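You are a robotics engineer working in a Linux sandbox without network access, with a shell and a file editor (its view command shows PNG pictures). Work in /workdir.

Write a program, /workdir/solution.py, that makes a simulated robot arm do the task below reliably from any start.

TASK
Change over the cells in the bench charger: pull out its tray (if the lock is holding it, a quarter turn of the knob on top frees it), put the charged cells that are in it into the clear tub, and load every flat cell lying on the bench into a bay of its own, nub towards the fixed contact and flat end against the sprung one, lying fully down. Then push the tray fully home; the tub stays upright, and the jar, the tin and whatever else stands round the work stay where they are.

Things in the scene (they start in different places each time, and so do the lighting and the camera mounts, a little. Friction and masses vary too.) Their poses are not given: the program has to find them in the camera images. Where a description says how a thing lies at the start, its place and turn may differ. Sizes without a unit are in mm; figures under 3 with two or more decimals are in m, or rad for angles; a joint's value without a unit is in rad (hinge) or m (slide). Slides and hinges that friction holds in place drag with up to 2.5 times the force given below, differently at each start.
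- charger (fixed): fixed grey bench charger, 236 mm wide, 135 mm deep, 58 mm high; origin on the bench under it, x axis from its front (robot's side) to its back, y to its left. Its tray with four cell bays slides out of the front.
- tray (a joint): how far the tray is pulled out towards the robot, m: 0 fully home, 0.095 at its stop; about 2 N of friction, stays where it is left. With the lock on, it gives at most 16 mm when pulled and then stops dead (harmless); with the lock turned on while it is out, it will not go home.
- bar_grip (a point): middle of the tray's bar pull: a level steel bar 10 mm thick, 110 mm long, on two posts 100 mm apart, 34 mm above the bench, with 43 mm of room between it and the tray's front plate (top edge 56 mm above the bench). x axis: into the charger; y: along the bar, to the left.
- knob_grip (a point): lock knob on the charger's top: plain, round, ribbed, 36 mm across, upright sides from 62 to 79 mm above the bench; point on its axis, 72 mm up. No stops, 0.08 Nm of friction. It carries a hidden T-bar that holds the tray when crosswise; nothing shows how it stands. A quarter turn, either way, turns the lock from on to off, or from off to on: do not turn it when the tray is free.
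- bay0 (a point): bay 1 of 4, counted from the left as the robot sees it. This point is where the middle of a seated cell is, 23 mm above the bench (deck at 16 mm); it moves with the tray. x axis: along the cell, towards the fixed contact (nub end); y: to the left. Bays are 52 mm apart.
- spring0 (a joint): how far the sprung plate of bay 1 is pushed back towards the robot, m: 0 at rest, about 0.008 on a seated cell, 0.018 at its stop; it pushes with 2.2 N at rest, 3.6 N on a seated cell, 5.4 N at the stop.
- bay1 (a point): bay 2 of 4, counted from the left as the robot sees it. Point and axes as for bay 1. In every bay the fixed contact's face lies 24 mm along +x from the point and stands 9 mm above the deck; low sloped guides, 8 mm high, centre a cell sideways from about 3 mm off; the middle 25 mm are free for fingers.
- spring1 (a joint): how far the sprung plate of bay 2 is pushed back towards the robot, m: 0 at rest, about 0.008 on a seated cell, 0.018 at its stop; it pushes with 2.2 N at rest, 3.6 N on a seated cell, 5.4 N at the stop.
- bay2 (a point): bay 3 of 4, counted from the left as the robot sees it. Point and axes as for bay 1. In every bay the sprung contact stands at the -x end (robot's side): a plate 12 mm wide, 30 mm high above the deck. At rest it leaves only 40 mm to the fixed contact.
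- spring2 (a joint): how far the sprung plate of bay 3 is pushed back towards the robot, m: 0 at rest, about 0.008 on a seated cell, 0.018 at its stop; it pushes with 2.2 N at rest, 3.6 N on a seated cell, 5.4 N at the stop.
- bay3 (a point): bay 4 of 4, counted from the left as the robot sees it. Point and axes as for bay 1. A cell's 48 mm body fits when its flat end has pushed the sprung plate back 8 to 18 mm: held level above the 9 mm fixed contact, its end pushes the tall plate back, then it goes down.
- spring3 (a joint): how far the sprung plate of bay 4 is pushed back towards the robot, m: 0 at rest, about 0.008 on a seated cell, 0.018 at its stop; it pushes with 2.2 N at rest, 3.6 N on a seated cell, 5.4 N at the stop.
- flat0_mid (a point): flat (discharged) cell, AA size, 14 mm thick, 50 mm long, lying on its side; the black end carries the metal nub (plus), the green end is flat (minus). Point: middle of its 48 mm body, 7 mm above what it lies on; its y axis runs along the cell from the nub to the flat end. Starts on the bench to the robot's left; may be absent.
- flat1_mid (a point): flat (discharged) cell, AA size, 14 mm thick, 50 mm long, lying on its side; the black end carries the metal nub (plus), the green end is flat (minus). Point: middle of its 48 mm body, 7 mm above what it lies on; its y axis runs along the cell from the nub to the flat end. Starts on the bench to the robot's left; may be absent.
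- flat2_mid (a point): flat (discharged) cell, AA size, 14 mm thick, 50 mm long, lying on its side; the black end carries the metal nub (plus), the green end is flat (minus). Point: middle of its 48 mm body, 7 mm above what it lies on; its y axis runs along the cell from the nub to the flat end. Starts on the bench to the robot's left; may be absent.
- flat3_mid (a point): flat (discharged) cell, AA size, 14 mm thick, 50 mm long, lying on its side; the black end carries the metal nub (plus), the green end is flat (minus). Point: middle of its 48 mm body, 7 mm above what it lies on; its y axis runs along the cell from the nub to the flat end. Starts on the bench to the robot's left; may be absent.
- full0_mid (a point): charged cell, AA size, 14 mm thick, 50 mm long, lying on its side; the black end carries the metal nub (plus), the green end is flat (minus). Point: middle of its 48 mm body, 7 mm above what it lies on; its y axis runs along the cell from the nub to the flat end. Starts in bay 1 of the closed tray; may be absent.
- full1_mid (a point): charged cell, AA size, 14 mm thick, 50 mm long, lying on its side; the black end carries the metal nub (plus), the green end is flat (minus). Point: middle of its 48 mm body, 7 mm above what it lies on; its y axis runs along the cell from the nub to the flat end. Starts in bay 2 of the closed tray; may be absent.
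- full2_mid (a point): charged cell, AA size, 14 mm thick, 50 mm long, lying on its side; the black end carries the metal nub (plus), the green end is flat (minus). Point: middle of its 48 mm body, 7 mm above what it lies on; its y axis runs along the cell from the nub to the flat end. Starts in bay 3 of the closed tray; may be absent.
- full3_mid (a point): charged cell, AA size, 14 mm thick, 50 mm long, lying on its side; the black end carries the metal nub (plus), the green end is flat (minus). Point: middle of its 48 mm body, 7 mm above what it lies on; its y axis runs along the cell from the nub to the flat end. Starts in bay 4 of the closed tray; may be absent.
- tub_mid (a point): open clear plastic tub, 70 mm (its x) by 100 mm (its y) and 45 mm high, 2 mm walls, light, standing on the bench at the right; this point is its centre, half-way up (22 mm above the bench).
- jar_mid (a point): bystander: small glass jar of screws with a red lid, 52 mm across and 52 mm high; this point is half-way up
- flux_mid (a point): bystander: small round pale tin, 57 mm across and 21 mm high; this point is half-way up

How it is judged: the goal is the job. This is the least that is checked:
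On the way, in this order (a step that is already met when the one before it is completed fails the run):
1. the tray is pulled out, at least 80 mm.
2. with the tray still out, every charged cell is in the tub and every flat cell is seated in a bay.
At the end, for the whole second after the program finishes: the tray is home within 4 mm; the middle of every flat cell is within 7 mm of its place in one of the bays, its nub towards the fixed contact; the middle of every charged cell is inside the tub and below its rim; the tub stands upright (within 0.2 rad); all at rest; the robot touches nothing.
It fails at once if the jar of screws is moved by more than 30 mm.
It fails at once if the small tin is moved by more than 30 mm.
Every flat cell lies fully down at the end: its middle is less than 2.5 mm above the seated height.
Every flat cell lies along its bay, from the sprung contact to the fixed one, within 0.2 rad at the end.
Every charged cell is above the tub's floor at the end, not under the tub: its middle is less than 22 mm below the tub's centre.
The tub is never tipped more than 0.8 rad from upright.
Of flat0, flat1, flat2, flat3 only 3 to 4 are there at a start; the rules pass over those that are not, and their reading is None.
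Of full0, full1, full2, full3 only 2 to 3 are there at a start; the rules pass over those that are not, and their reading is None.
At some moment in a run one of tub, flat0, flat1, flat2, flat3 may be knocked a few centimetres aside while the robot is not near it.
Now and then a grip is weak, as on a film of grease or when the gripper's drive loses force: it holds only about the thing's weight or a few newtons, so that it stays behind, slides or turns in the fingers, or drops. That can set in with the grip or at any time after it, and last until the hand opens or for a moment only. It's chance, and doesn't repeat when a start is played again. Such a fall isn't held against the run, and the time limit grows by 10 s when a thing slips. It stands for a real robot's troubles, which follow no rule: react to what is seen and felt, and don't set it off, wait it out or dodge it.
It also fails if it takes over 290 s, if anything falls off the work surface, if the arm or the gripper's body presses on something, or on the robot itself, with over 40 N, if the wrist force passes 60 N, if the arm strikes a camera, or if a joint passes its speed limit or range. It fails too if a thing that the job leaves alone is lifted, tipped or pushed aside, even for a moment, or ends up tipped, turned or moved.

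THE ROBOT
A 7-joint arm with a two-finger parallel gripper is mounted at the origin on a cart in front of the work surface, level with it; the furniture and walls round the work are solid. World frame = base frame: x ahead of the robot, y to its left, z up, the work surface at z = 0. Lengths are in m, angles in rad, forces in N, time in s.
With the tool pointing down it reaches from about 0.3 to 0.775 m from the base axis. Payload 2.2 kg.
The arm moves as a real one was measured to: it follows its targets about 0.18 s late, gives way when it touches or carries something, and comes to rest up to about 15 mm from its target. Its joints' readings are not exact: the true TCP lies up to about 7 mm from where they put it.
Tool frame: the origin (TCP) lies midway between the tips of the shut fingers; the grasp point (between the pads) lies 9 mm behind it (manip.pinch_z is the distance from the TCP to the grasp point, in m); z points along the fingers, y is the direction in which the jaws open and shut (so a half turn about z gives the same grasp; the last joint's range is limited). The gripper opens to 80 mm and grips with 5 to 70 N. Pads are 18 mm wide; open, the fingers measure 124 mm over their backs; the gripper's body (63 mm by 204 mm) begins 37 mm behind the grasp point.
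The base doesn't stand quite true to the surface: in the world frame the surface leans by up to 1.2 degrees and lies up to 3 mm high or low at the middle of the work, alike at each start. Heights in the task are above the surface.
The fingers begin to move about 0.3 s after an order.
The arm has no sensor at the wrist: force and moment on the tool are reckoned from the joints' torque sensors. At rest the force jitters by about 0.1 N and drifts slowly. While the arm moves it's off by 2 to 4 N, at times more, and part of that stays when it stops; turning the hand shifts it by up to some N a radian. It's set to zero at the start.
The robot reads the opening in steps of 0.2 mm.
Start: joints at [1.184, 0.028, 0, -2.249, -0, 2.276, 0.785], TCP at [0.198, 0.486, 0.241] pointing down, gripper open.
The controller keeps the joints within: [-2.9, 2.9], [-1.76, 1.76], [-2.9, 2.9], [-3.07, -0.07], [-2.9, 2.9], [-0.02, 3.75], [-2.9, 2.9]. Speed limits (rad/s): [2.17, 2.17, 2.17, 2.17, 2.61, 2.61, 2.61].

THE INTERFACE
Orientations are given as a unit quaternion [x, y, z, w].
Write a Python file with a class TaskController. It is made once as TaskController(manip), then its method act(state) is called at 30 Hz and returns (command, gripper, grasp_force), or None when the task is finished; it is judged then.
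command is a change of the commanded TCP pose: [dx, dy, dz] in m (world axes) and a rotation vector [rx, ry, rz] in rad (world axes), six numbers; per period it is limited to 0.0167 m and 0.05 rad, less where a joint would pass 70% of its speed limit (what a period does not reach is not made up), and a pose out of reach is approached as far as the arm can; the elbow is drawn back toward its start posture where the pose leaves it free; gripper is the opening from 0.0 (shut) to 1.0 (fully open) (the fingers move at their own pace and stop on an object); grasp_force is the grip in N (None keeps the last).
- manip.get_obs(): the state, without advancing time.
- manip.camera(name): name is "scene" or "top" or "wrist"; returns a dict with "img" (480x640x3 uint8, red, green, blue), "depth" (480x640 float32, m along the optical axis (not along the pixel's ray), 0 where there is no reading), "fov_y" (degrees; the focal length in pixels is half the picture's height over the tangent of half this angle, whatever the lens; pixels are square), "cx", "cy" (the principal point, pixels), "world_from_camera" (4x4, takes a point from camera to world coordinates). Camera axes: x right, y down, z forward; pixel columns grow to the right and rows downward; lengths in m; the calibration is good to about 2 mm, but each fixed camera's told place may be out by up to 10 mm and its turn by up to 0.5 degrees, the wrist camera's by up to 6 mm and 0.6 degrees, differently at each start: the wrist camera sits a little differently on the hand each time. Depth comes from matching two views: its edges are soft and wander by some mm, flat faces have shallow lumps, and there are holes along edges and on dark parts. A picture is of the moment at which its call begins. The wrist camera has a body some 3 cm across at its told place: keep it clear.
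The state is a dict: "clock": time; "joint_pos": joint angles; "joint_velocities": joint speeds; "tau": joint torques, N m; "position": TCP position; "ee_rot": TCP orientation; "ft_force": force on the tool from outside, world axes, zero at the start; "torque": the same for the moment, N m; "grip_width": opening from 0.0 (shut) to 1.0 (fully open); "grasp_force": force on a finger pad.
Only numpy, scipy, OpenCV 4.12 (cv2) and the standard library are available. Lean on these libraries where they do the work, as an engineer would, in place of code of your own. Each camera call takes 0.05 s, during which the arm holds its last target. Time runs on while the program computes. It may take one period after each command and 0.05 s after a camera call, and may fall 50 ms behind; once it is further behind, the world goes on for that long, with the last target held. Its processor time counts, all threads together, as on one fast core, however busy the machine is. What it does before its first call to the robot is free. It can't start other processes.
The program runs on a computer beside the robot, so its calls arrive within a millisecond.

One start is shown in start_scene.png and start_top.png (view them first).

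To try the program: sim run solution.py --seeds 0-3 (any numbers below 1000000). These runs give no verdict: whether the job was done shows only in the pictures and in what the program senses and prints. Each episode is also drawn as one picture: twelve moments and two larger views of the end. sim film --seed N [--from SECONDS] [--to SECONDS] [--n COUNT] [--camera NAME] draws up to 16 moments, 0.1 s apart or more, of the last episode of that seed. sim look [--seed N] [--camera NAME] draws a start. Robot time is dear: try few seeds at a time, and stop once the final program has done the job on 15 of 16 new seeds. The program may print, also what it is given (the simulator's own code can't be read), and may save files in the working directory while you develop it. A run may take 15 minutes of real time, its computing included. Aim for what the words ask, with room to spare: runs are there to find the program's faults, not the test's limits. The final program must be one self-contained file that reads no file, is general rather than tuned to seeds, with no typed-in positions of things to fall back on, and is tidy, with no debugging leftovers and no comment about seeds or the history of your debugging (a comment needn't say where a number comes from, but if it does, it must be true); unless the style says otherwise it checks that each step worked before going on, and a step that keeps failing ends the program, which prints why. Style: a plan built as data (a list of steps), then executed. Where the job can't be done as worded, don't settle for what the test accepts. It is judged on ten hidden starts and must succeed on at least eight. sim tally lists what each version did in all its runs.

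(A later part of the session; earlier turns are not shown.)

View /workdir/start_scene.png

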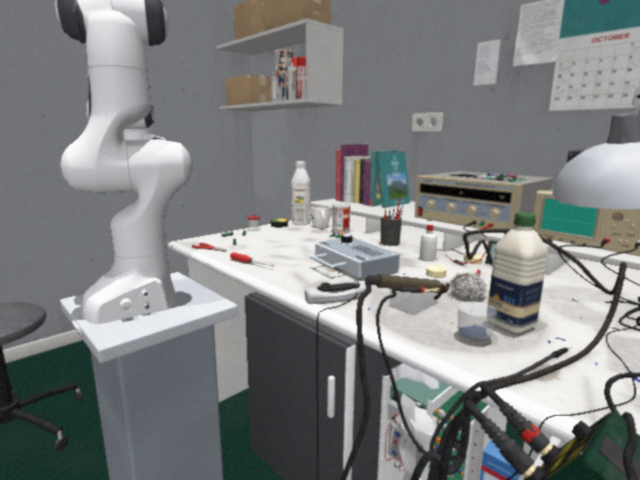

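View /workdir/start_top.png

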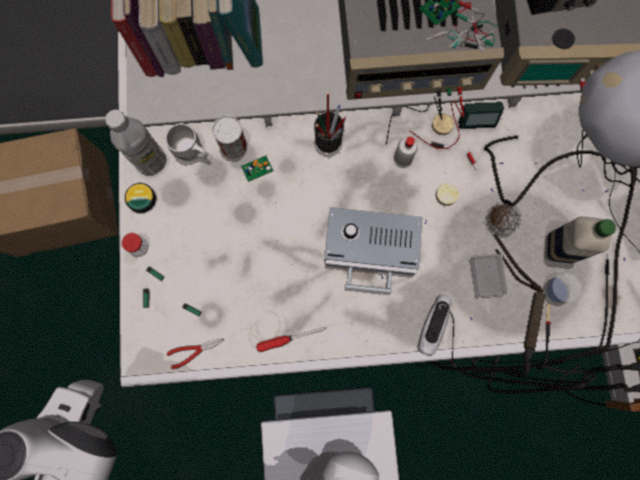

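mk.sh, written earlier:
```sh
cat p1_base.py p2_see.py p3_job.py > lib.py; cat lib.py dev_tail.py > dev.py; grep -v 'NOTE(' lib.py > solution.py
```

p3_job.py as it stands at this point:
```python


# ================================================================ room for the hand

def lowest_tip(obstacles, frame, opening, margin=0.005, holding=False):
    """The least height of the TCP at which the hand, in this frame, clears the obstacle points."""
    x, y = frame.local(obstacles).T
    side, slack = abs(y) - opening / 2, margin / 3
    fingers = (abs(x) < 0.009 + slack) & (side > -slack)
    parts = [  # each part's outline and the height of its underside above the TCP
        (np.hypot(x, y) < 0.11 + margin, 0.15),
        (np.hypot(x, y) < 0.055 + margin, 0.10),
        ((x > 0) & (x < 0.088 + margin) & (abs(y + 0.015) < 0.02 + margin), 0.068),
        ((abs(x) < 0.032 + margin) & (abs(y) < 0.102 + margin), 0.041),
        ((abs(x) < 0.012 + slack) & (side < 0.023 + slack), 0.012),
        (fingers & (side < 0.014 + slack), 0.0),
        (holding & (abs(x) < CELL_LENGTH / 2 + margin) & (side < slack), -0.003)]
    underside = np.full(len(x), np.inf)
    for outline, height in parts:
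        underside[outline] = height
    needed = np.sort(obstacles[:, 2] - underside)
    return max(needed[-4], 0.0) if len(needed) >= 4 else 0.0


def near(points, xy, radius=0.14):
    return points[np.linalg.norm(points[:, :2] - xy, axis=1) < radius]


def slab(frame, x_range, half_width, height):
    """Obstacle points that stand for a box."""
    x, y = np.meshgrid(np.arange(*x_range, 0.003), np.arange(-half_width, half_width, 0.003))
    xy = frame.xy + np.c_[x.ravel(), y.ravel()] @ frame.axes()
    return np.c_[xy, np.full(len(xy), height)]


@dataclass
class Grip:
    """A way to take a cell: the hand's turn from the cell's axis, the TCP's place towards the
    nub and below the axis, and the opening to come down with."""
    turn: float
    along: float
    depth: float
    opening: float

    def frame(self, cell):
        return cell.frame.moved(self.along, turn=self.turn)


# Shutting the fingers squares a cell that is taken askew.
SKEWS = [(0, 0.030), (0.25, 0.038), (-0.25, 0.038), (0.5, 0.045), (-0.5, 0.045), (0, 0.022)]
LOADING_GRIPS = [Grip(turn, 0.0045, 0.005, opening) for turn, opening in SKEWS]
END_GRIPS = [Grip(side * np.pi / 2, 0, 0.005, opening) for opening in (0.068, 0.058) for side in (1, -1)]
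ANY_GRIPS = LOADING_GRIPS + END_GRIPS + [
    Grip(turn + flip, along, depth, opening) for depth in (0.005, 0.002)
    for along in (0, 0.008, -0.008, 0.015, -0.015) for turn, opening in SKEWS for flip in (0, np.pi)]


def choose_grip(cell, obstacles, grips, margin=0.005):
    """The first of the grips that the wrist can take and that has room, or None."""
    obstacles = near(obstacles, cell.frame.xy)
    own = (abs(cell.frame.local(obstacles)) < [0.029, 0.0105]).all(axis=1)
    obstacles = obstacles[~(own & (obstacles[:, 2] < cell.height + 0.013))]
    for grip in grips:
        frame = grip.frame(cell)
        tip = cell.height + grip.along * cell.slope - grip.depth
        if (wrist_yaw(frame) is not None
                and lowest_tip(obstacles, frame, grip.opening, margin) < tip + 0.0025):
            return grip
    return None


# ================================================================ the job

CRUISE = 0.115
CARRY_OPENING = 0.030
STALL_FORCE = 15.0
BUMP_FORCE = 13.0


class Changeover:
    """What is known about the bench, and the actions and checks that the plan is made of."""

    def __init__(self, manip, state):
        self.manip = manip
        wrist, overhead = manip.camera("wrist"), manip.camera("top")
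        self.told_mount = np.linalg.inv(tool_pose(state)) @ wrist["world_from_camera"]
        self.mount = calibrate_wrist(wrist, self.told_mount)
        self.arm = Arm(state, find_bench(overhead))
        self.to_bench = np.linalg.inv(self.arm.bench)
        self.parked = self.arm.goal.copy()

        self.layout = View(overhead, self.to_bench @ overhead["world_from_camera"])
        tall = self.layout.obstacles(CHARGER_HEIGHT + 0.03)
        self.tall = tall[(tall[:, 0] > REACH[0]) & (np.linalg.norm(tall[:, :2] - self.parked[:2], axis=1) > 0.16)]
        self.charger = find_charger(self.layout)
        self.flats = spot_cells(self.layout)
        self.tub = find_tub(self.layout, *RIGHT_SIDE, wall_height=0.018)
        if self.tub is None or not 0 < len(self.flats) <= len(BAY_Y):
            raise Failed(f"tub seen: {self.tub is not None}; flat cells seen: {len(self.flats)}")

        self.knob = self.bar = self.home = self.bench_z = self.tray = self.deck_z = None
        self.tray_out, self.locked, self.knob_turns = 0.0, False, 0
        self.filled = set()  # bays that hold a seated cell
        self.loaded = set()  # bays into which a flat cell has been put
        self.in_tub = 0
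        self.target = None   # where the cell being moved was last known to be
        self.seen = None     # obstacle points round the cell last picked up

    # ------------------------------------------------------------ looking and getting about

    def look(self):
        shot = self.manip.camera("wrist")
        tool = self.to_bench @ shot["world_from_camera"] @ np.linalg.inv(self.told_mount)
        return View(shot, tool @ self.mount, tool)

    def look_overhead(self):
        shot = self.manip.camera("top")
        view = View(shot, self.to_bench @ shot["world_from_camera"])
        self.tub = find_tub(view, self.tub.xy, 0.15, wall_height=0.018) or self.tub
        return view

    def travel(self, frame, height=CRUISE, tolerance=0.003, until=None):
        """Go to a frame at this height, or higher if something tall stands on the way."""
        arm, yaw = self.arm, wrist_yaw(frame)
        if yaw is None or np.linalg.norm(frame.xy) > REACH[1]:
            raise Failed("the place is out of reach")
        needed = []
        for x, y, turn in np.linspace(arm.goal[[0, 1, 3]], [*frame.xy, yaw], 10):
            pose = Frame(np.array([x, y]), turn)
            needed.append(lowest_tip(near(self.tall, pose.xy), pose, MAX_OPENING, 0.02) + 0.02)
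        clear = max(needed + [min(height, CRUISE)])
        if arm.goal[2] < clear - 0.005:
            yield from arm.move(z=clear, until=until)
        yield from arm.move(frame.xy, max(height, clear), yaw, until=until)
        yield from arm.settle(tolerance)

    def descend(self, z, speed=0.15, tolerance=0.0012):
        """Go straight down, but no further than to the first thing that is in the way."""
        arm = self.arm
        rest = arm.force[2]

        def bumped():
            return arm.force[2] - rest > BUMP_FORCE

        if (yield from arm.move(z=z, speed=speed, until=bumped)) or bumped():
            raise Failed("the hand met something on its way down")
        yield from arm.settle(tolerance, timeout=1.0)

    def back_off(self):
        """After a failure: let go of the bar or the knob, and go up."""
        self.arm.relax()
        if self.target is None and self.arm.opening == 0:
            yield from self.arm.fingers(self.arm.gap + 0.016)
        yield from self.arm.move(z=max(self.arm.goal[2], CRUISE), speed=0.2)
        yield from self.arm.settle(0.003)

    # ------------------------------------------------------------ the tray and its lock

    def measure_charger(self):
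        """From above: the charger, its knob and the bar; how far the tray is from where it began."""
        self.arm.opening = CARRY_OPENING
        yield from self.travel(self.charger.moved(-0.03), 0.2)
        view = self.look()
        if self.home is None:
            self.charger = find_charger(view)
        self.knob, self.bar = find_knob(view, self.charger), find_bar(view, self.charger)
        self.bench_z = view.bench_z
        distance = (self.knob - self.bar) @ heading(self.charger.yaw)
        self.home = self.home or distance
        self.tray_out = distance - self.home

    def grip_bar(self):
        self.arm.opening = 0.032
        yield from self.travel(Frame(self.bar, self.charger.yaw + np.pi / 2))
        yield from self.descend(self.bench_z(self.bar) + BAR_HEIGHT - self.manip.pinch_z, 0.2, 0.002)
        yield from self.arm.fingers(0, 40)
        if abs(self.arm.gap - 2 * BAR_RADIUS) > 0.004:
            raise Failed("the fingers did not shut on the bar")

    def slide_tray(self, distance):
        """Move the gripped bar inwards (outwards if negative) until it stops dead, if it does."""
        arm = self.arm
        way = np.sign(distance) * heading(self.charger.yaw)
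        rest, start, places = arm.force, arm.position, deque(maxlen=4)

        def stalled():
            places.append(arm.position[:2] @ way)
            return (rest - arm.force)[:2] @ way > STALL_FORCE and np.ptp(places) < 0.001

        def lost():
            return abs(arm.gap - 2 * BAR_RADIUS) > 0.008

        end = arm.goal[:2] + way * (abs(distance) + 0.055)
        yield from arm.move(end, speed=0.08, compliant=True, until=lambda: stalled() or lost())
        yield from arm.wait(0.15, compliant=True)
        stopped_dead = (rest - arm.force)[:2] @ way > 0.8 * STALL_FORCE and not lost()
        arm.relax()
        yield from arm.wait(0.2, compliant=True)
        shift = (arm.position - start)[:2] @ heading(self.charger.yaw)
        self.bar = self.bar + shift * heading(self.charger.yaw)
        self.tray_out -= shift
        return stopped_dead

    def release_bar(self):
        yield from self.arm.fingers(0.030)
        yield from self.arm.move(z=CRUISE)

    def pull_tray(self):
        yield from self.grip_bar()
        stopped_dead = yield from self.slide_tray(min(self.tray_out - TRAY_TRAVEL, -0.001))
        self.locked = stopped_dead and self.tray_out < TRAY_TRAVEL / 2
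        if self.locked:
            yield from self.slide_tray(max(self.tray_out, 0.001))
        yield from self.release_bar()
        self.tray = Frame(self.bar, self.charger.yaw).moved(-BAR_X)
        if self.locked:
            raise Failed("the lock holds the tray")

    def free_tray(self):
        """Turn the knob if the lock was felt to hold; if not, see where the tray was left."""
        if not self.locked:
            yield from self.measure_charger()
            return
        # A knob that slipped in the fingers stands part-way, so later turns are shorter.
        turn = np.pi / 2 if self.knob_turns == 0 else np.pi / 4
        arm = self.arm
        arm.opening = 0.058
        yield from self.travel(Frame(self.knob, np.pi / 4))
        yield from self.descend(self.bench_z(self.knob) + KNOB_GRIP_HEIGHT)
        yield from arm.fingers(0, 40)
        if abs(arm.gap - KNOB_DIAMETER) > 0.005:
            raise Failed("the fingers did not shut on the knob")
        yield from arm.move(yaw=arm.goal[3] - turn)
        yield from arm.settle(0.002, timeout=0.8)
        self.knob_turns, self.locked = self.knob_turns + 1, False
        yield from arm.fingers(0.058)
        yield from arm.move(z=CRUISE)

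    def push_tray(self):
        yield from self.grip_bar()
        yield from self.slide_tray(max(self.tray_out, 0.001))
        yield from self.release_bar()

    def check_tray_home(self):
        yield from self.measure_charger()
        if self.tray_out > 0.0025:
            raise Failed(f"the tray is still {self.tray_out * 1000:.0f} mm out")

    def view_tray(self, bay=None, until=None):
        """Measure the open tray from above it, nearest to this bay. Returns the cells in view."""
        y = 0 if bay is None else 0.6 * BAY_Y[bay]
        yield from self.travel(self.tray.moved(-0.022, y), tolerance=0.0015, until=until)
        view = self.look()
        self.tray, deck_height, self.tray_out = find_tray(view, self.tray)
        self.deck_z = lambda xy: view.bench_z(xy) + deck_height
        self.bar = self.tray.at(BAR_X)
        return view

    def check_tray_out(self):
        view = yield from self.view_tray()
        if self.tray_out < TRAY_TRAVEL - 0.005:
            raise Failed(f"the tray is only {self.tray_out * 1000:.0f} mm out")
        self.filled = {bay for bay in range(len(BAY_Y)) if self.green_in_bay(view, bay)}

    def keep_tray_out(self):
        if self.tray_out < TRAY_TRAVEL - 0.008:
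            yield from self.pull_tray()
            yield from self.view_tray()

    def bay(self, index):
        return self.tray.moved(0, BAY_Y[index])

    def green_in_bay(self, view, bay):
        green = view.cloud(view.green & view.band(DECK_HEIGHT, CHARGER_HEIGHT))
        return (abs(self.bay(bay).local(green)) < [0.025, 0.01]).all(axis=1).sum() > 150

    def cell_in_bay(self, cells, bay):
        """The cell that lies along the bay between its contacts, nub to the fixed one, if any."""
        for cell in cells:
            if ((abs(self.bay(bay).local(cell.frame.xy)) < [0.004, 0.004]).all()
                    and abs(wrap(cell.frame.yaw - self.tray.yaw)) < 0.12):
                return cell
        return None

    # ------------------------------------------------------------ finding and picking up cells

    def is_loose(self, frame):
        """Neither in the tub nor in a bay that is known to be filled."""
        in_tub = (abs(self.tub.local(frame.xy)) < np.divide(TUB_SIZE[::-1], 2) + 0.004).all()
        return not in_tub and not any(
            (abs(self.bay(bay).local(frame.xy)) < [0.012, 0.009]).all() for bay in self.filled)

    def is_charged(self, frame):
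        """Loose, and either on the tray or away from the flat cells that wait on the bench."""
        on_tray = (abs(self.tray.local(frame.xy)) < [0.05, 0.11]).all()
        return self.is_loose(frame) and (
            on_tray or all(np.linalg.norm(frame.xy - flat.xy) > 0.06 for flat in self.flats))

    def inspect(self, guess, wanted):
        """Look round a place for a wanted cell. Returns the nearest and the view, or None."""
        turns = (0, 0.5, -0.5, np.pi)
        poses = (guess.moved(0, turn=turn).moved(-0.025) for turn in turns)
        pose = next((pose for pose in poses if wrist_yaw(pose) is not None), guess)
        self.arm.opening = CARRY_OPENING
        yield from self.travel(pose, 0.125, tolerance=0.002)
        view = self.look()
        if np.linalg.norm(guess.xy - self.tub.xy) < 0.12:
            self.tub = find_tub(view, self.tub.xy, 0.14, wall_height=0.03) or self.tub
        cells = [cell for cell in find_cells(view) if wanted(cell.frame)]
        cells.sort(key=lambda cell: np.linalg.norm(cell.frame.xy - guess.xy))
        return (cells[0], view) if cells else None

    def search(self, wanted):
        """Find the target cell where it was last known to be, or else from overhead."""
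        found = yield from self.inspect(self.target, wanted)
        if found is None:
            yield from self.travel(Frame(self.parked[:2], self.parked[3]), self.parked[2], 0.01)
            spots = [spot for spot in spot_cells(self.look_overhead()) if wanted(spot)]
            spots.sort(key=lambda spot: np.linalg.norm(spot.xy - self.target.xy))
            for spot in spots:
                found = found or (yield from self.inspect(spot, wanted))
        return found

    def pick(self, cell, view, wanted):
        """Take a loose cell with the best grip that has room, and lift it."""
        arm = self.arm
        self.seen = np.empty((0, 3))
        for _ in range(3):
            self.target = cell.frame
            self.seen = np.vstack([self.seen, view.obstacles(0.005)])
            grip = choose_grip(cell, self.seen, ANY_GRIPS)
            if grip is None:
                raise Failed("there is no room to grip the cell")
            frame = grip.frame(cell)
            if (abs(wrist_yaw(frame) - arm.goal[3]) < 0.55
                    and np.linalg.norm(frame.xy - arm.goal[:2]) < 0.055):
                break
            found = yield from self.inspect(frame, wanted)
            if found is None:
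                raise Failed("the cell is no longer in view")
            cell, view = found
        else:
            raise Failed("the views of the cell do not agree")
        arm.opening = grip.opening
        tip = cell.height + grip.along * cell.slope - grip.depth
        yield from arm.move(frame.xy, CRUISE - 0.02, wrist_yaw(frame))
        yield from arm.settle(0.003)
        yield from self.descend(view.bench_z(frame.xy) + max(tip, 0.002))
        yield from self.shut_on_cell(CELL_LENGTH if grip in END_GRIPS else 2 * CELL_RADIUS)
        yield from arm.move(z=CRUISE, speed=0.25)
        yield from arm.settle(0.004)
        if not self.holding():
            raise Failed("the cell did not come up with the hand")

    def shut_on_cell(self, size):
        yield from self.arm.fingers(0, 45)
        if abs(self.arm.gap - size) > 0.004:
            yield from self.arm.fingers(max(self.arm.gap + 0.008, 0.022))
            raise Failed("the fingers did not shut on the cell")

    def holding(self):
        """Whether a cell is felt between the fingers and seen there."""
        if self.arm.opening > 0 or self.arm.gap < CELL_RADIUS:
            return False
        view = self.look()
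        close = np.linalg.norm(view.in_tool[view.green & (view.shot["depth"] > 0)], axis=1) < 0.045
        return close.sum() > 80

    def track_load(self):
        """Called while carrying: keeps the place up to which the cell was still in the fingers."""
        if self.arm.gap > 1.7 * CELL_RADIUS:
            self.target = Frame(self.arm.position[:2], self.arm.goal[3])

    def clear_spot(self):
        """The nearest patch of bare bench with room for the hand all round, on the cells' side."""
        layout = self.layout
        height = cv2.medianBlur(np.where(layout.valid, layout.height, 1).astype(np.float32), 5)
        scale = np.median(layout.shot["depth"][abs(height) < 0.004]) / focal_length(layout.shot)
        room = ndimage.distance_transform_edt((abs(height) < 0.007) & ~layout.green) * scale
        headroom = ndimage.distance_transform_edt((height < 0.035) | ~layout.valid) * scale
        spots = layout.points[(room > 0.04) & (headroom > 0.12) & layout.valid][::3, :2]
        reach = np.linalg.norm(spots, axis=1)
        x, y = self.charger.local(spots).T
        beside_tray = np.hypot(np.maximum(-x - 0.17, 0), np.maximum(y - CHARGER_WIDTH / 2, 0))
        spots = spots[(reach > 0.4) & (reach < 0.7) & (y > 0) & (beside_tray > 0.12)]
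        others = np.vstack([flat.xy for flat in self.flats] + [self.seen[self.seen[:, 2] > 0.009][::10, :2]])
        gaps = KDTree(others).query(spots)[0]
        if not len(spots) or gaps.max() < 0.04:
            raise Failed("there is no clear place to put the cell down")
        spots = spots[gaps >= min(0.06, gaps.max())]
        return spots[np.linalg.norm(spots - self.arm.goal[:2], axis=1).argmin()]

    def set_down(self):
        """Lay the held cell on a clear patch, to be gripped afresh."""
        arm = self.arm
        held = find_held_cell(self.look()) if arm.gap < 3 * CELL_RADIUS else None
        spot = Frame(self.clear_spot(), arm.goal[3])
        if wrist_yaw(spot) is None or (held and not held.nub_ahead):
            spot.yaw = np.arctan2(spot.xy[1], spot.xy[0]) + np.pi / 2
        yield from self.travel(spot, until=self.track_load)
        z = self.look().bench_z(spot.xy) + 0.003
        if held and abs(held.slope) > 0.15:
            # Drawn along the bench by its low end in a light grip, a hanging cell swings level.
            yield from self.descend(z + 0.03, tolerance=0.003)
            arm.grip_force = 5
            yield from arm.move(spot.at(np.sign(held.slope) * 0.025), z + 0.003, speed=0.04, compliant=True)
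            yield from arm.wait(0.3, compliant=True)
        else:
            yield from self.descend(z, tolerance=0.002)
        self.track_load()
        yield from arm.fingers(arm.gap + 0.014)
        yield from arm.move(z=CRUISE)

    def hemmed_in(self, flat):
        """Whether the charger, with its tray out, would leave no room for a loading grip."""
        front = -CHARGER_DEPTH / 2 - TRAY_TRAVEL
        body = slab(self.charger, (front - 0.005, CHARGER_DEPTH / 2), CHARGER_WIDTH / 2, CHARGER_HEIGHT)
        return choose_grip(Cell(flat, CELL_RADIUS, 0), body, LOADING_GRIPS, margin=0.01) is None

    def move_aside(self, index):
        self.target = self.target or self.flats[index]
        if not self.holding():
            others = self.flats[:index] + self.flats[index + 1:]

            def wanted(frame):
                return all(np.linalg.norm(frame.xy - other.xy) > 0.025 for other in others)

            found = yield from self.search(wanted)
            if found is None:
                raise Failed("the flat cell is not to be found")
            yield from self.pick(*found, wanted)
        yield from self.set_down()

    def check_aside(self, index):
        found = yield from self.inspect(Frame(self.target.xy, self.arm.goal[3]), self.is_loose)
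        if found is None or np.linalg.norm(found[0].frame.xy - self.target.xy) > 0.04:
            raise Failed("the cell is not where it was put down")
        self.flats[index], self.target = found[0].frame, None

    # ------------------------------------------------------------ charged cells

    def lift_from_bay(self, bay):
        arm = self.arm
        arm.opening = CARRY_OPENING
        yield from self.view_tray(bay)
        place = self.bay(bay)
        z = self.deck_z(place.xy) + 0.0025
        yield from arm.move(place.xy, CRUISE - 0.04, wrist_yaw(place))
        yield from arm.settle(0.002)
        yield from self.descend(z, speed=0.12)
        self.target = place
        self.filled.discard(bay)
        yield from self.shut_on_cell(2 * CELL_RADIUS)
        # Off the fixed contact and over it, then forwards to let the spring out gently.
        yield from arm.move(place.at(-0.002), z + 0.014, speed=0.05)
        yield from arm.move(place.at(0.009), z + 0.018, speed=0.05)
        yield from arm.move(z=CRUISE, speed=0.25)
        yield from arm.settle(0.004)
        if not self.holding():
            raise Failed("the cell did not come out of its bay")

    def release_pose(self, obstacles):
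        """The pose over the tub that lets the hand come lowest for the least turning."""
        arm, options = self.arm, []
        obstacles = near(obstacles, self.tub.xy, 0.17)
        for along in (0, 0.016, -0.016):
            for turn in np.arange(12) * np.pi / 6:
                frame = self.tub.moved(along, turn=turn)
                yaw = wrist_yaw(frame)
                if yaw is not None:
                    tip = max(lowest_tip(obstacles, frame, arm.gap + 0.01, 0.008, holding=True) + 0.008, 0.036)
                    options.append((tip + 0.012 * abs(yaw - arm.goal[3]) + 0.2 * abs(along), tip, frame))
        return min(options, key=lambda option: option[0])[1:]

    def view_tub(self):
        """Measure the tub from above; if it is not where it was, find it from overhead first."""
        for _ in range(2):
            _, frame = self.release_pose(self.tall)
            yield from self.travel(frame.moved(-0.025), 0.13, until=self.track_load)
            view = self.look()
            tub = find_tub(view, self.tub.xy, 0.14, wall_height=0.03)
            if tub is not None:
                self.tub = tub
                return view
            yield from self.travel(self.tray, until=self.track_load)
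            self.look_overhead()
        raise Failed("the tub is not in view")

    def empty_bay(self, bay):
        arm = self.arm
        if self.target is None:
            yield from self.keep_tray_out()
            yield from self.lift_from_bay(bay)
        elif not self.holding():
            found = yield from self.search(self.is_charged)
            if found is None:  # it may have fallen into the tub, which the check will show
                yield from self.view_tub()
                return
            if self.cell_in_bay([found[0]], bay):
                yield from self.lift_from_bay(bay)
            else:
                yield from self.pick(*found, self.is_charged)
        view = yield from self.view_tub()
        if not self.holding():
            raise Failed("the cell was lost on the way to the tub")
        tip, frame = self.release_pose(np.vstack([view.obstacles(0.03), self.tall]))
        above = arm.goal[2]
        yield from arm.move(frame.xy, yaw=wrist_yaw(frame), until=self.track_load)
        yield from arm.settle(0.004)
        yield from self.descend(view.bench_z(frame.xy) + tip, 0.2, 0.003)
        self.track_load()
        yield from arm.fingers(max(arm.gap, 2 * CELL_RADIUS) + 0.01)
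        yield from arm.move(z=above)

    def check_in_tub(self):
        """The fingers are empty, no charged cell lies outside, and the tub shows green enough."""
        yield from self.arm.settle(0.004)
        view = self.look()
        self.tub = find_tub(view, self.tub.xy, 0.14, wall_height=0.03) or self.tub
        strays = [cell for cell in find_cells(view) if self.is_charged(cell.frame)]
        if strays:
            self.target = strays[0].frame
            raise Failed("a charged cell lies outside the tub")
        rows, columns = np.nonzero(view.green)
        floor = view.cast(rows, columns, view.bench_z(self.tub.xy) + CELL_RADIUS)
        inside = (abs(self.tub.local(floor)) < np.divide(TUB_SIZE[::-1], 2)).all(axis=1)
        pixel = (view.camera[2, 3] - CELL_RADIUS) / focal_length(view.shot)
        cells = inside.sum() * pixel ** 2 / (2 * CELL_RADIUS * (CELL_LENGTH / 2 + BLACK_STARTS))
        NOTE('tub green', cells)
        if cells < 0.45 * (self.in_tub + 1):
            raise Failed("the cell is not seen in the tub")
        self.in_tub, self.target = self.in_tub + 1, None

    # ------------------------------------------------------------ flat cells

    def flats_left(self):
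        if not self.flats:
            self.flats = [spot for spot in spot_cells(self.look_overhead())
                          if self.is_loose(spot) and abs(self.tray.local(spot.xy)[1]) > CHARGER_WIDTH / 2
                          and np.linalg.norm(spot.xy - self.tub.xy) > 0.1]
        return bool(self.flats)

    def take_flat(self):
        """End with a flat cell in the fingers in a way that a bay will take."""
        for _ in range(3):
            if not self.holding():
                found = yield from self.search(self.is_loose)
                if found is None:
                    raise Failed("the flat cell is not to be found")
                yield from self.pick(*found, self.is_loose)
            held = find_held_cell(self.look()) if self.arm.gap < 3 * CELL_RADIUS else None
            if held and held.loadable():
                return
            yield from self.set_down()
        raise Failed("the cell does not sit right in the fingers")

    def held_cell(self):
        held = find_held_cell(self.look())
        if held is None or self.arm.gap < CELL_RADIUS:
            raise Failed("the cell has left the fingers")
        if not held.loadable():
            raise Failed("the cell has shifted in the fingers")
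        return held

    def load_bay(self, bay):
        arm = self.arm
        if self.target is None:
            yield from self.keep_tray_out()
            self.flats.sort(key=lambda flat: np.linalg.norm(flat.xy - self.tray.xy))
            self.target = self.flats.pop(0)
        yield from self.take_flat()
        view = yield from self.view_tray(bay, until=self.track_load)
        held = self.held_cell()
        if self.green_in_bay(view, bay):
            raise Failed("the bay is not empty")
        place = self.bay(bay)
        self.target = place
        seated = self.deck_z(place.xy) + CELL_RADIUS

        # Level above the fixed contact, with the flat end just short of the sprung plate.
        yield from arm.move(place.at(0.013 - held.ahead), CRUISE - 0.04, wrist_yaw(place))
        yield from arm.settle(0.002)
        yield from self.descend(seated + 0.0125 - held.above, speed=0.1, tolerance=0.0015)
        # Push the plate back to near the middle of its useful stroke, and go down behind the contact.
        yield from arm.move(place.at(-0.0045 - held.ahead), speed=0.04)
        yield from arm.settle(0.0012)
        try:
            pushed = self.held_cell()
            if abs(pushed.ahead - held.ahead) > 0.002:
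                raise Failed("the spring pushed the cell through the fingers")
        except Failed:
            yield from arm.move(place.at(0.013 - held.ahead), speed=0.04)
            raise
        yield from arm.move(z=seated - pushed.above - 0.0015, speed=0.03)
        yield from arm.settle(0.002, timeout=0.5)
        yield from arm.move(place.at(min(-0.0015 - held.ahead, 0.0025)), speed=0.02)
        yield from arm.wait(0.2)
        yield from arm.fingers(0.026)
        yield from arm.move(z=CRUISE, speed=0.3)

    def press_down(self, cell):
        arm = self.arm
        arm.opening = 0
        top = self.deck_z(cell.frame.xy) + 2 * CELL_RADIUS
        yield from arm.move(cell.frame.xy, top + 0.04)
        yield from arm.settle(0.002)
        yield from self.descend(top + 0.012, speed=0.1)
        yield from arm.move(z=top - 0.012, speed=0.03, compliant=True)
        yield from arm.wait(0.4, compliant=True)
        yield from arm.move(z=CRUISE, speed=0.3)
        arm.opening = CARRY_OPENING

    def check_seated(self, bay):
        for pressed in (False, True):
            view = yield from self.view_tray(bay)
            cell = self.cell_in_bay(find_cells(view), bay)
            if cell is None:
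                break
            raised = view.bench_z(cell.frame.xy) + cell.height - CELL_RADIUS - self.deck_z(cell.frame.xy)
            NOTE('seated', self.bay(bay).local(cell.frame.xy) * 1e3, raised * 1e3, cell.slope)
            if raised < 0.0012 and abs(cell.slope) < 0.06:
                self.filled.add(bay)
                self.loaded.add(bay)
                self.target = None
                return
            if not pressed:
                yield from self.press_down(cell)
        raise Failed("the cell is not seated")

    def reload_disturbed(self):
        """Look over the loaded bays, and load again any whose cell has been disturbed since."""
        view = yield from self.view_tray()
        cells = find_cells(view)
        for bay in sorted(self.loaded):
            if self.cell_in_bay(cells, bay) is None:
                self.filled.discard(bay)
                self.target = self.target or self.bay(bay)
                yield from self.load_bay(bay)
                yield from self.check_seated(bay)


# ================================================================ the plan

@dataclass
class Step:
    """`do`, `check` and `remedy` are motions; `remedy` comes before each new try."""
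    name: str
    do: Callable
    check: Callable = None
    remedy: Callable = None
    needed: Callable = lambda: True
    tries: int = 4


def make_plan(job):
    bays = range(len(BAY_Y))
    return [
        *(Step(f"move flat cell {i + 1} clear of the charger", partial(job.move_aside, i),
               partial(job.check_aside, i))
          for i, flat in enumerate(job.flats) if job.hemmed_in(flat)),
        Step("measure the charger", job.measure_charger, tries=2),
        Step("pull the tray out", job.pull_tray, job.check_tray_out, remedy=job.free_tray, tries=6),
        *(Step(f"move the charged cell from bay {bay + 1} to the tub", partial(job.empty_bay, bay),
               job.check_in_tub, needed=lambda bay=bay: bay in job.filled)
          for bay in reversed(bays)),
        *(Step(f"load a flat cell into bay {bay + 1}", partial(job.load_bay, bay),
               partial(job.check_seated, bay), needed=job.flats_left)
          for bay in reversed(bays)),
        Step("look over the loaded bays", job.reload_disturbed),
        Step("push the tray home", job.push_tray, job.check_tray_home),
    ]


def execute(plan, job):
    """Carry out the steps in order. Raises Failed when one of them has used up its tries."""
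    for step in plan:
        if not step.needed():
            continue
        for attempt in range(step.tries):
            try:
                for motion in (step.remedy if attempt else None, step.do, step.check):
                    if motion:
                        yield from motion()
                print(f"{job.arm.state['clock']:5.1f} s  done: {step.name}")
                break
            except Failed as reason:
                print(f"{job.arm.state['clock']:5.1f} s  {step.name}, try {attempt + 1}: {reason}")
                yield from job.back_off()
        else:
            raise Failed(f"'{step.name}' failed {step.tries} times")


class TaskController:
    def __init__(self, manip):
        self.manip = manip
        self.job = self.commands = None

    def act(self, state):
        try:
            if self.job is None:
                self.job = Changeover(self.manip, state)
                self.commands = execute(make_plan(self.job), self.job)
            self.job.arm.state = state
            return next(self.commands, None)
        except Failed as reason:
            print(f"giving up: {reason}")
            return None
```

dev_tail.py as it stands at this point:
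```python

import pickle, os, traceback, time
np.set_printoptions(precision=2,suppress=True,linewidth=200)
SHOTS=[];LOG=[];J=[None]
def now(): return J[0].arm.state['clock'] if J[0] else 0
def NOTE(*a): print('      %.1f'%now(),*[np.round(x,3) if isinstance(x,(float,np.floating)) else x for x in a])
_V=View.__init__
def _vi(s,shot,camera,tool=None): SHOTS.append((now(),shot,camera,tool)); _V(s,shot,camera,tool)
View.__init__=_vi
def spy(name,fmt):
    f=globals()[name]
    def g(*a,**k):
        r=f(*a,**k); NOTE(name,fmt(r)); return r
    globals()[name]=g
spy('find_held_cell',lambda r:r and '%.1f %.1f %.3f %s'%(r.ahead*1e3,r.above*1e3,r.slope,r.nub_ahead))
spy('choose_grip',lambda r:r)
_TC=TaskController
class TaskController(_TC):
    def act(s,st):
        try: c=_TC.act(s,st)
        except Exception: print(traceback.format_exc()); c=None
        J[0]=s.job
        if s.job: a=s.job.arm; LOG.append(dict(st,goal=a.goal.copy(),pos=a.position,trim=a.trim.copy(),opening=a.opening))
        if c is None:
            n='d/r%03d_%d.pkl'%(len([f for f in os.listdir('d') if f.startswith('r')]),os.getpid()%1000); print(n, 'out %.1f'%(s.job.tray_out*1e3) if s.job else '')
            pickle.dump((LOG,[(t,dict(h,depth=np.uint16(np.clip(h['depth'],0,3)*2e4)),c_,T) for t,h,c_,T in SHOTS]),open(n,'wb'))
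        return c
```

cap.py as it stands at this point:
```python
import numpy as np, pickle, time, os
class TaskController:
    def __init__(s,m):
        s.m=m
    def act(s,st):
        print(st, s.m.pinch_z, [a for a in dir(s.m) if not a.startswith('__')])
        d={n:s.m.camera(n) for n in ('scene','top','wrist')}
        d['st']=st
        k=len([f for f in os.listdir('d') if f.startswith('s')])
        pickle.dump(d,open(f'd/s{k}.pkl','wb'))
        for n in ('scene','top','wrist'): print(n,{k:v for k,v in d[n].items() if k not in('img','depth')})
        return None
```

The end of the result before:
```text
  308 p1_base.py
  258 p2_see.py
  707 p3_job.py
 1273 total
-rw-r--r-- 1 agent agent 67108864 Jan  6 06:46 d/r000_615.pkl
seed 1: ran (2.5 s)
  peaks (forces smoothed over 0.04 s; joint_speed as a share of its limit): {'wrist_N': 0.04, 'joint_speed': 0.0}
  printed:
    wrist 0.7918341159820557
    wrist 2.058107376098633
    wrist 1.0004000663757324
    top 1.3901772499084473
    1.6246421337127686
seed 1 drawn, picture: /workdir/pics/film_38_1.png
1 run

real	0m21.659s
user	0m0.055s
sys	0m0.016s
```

```bash
cd /workdir; python3 - <<'E'
s=open('p3_job.py').read()
def rep(a,b,n=1):
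    global s
    assert s.count(a)>=1,a
    s=s.replace(a,b)
rep('''    def look(self):
        shot = self.manip.camera("wrist")
        tool = self.to_bench @ shot["world_from_camera"] @ np.linalg.inv(self.told_mount)
        return View(shot, tool @ self.mount, tool)
''','''    def look(self):
        """The wrist camera's view; one picture serves until the next command."""
        if self.viewed_at != self.arm.state["clock"]:
            shot = self.manip.camera("wrist")
            tool = self.to_bench @ shot["world_from_camera"] @ np.linalg.inv(self.told_mount)
            self.view, self.viewed_at = View(shot, tool @ self.mount, tool), self.arm.state["clock"]
        return self.view
''')
rep('''        self.tray_out, self.locked,''','''        self.view = self.viewed_at = None
        self.tray_out, self.locked,''')
rep('''        """The pose over the tub that lets the hand come lowest for the least turning."""''','''        """Height and frame over the tub: low, over a free part of its floor, with little turning."""''')
rep('''                if yaw is not None:
                    tip = max(lowest_tip(obstacles, frame, arm.gap + 0.01, 0.008, holding=True) + 0.008, 0.036)
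                    options.append((tip + 0.012 * abs(yaw - arm.goal[3]) + 0.2 * abs(along), tip, frame))
''','''                if yaw is None:
                    continue
                tip = max(lowest_tip(obstacles, frame, arm.gap + 0.01, 0.006, holding=True) + 0.008, 0.036)
                pile = obstacles[(abs(frame.local(obstacles)) < [0.02, 0.005]).all(axis=1), 2]
                cost = tip + pile.max(initial=0) + 0.012 * abs(yaw - arm.goal[3]) + 0.2 * abs(along)
                options.append((cost, tip, frame))
''')
rep("view.obstacles(0.03), self.tall","view.obstacles(0.009), self.tall")
rep("(0, 0.016, -0.016)","(0, 0.015, -0.015)")
rep("        above = arm.goal[2]\n","        NOTE('release',tip,self.tub.local(frame.xy),wrap(frame.yaw-self.tub.yaw))\n        above = arm.goal[2]\n")
open('p3_job.py','w').write(s)
s=open('dev_tail.py').read()
rep("dict(h,depth=np.uint16(np.clip(h['depth'],0,3)*2e4))","dict(h,img=cv2.imencode('.jpg',h['img'],[1,97])[1],depth=cv2.imencode('.png',np.uint16(np.clip(h['depth'],0,3)*1e4))[1])")
open('dev_tail.py','w').write(s)
E
sh mk.sh; cat > t2.py <<'E'
from lib import *
import lib,pickle
np.set_printoptions(precision=0,suppress=True,linewidth=200)
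class M:
    pinch_z=.0088
    def __init__(s,d): s.d=d
    def camera(s,n): return s.d[n]
for k in range(32):
    d=pickle.load(open(f'd/s{k}.pkl','rb'));j=Changeover(M(d),d['st']);c=j.charger
    corners=c.local(np.array([j.tub.at(a*.05,b*.035) for a in np.linspace(-1,1,9) for b in np.linspace(-1,1,9)]))
    m=(corners[:,0]>-.172)&(corners[:,0]<-.06)
    j.seen=np.empty((0,3));j.arm.goal[:2]=c.at(-.1,.15)
    try: sp=j.clear_spot()*1e3
    except Failed as e: sp=e
    kn=c.at(.013,.058);kt=max(lowest_tip(near(j.tall,kn),Frame(kn,y),.058,.01) for y in np.linspace(-np.pi/4,np.pi/4,7))
    tp,fr=j.release_pose(j.tall)
    print(k,len(j.flats),[c.local(f.xy)*1e3 for f in j.flats if j.hemmed_in(f)],'tubgap',(-corners[m,1].max()*1e3-112).round() if m.any() else None,'spot',sp,'knob %.3f tub %.3f'%(kt,tp),'bar r %.2f'%np.linalg.norm(c.at(-.215)))
E
python3 t2.py
```

```text
0 4 [array([-123.,  151.])] tubgap 137.0 spot [555. 289.] knob 0.000 tub 0.036 bar r 0.47
1 3 [] tubgap None spot [470. 142.] knob 0.000 tub 0.036 bar r 0.49
2 3 [] tubgap 66.0 spot [372. 203.] knob 0.000 tub 0.036 bar r 0.38
3 3 [] tubgap None spot [641. 222.] knob 0.000 tub 0.036 bar r 0.44
4 4 [] tubgap 337.0 spot [619. 232.] knob 0.000 tub 0.036 bar r 0.43
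5 3 [] tubgap 254.0 spot [612. 146.] knob 0.000 tub 0.036 bar r 0.44
6 4 [] tubgap -30.0 spot [588. 135.] knob 0.000 tub 0.036 bar r 0.46
7 3 [] tubgap 6.0 spot [444. 176.] knob 0.000 tub 0.036 bar r 0.37
8 3 [] tubgap None spot [637. 238.] knob 0.000 tub 0.036 bar r 0.44
9 3 [] tubgap -18.0 spot [526. 163.] knob 0.000 tub 0.036 bar r 0.40
10 4 [] tubgap None spot [436. 187.] knob 0.076 tub 0.036 bar r 0.45
11 4 [array([-66., 184.])] tubgap 175.0 spot [645. 226.] knob 0.000 tub 0.036 bar r 0.48
12 3 [] tubgap None spot [661. 223.] knob 0.000 tub 0.036 bar r 0.48
13 3 [array([-169.,  205.])] tubgap 122.0 spot [606. 208.] knob 0.000 tub 0.036 bar r 0.47
14 4 [array([135., 109.])] tubgap 172.0 spot [395. 264.] knob 0.000 tub 0.036 bar r 0.39
15 4 [array([-93., 171.]), array([-135.,   87.]), array([-175.,  146.])] tubgap 347.0 spot [565. 307.] knob 0.000 tub 0.036 bar r 0.45
16 4 [] tubgap None spot [536. 125.] knob 0.000 tub 0.036 bar r 0.39
17 3 [] tubgap 149.0 spot [402. 278.] knob 0.000 tub 0.036 bar r 0.39
18 4 [] tubgap 105.0 spot [449. 122.] knob 0.000 tub 0.036 bar r 0.36
19 3 [] tubgap None spot [549. 334.] knob 0.000 tub 0.036 bar r 0.51
20 3 [] tubgap None spot [475. 135.] knob 0.000 tub 0.036 bar r 0.47
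21 3 [] tubgap 255.0 spot [613. 176.] knob 0.000 tub 0.036 bar r 0.42
22 4 [array([-49., 176.])] tubgap 275.0 spot [519. 216.] knob 0.077 tub 0.036 bar r 0.40
23 3 [] tubgap 43.0 spot [624. 142.] knob 0.000 tub 0.036 bar r 0.48
24 4 [] tubgap 228.0 spot [543. 210.] knob 0.000 tub 0.036 bar r 0.41
25 3 [array([-119.,  180.])] tubgap 253.0 spot [517. 221.] knob 0.000 tub 0.036 bar r 0.42
26 4 [] tubgap 198.0 spot [448. 129.] knob 0.000 tub 0.036 bar r 0.34
27 3 [array([-224.,  149.])] tubgap 94.0 spot [596. 195.] knob 0.000 tub 0.036 bar r 0.49
28 3 [] tubgap 142.0 spot [481. 179.] knob 0.000 tub 0.036 bar r 0.38
29 3 [] tubgap None spot [563. 172.] knob 0.076 tub 0.036 bar r 0.37
30 3 [] tubgap 175.0 spot [420. 239.] knob 0.000 tub 0.036 bar r 0.37
31 4 [array([ 30., 158.])] tubgap None spot [532. 232.] knob 0.000 tub 0.036 bar r 0.36
```

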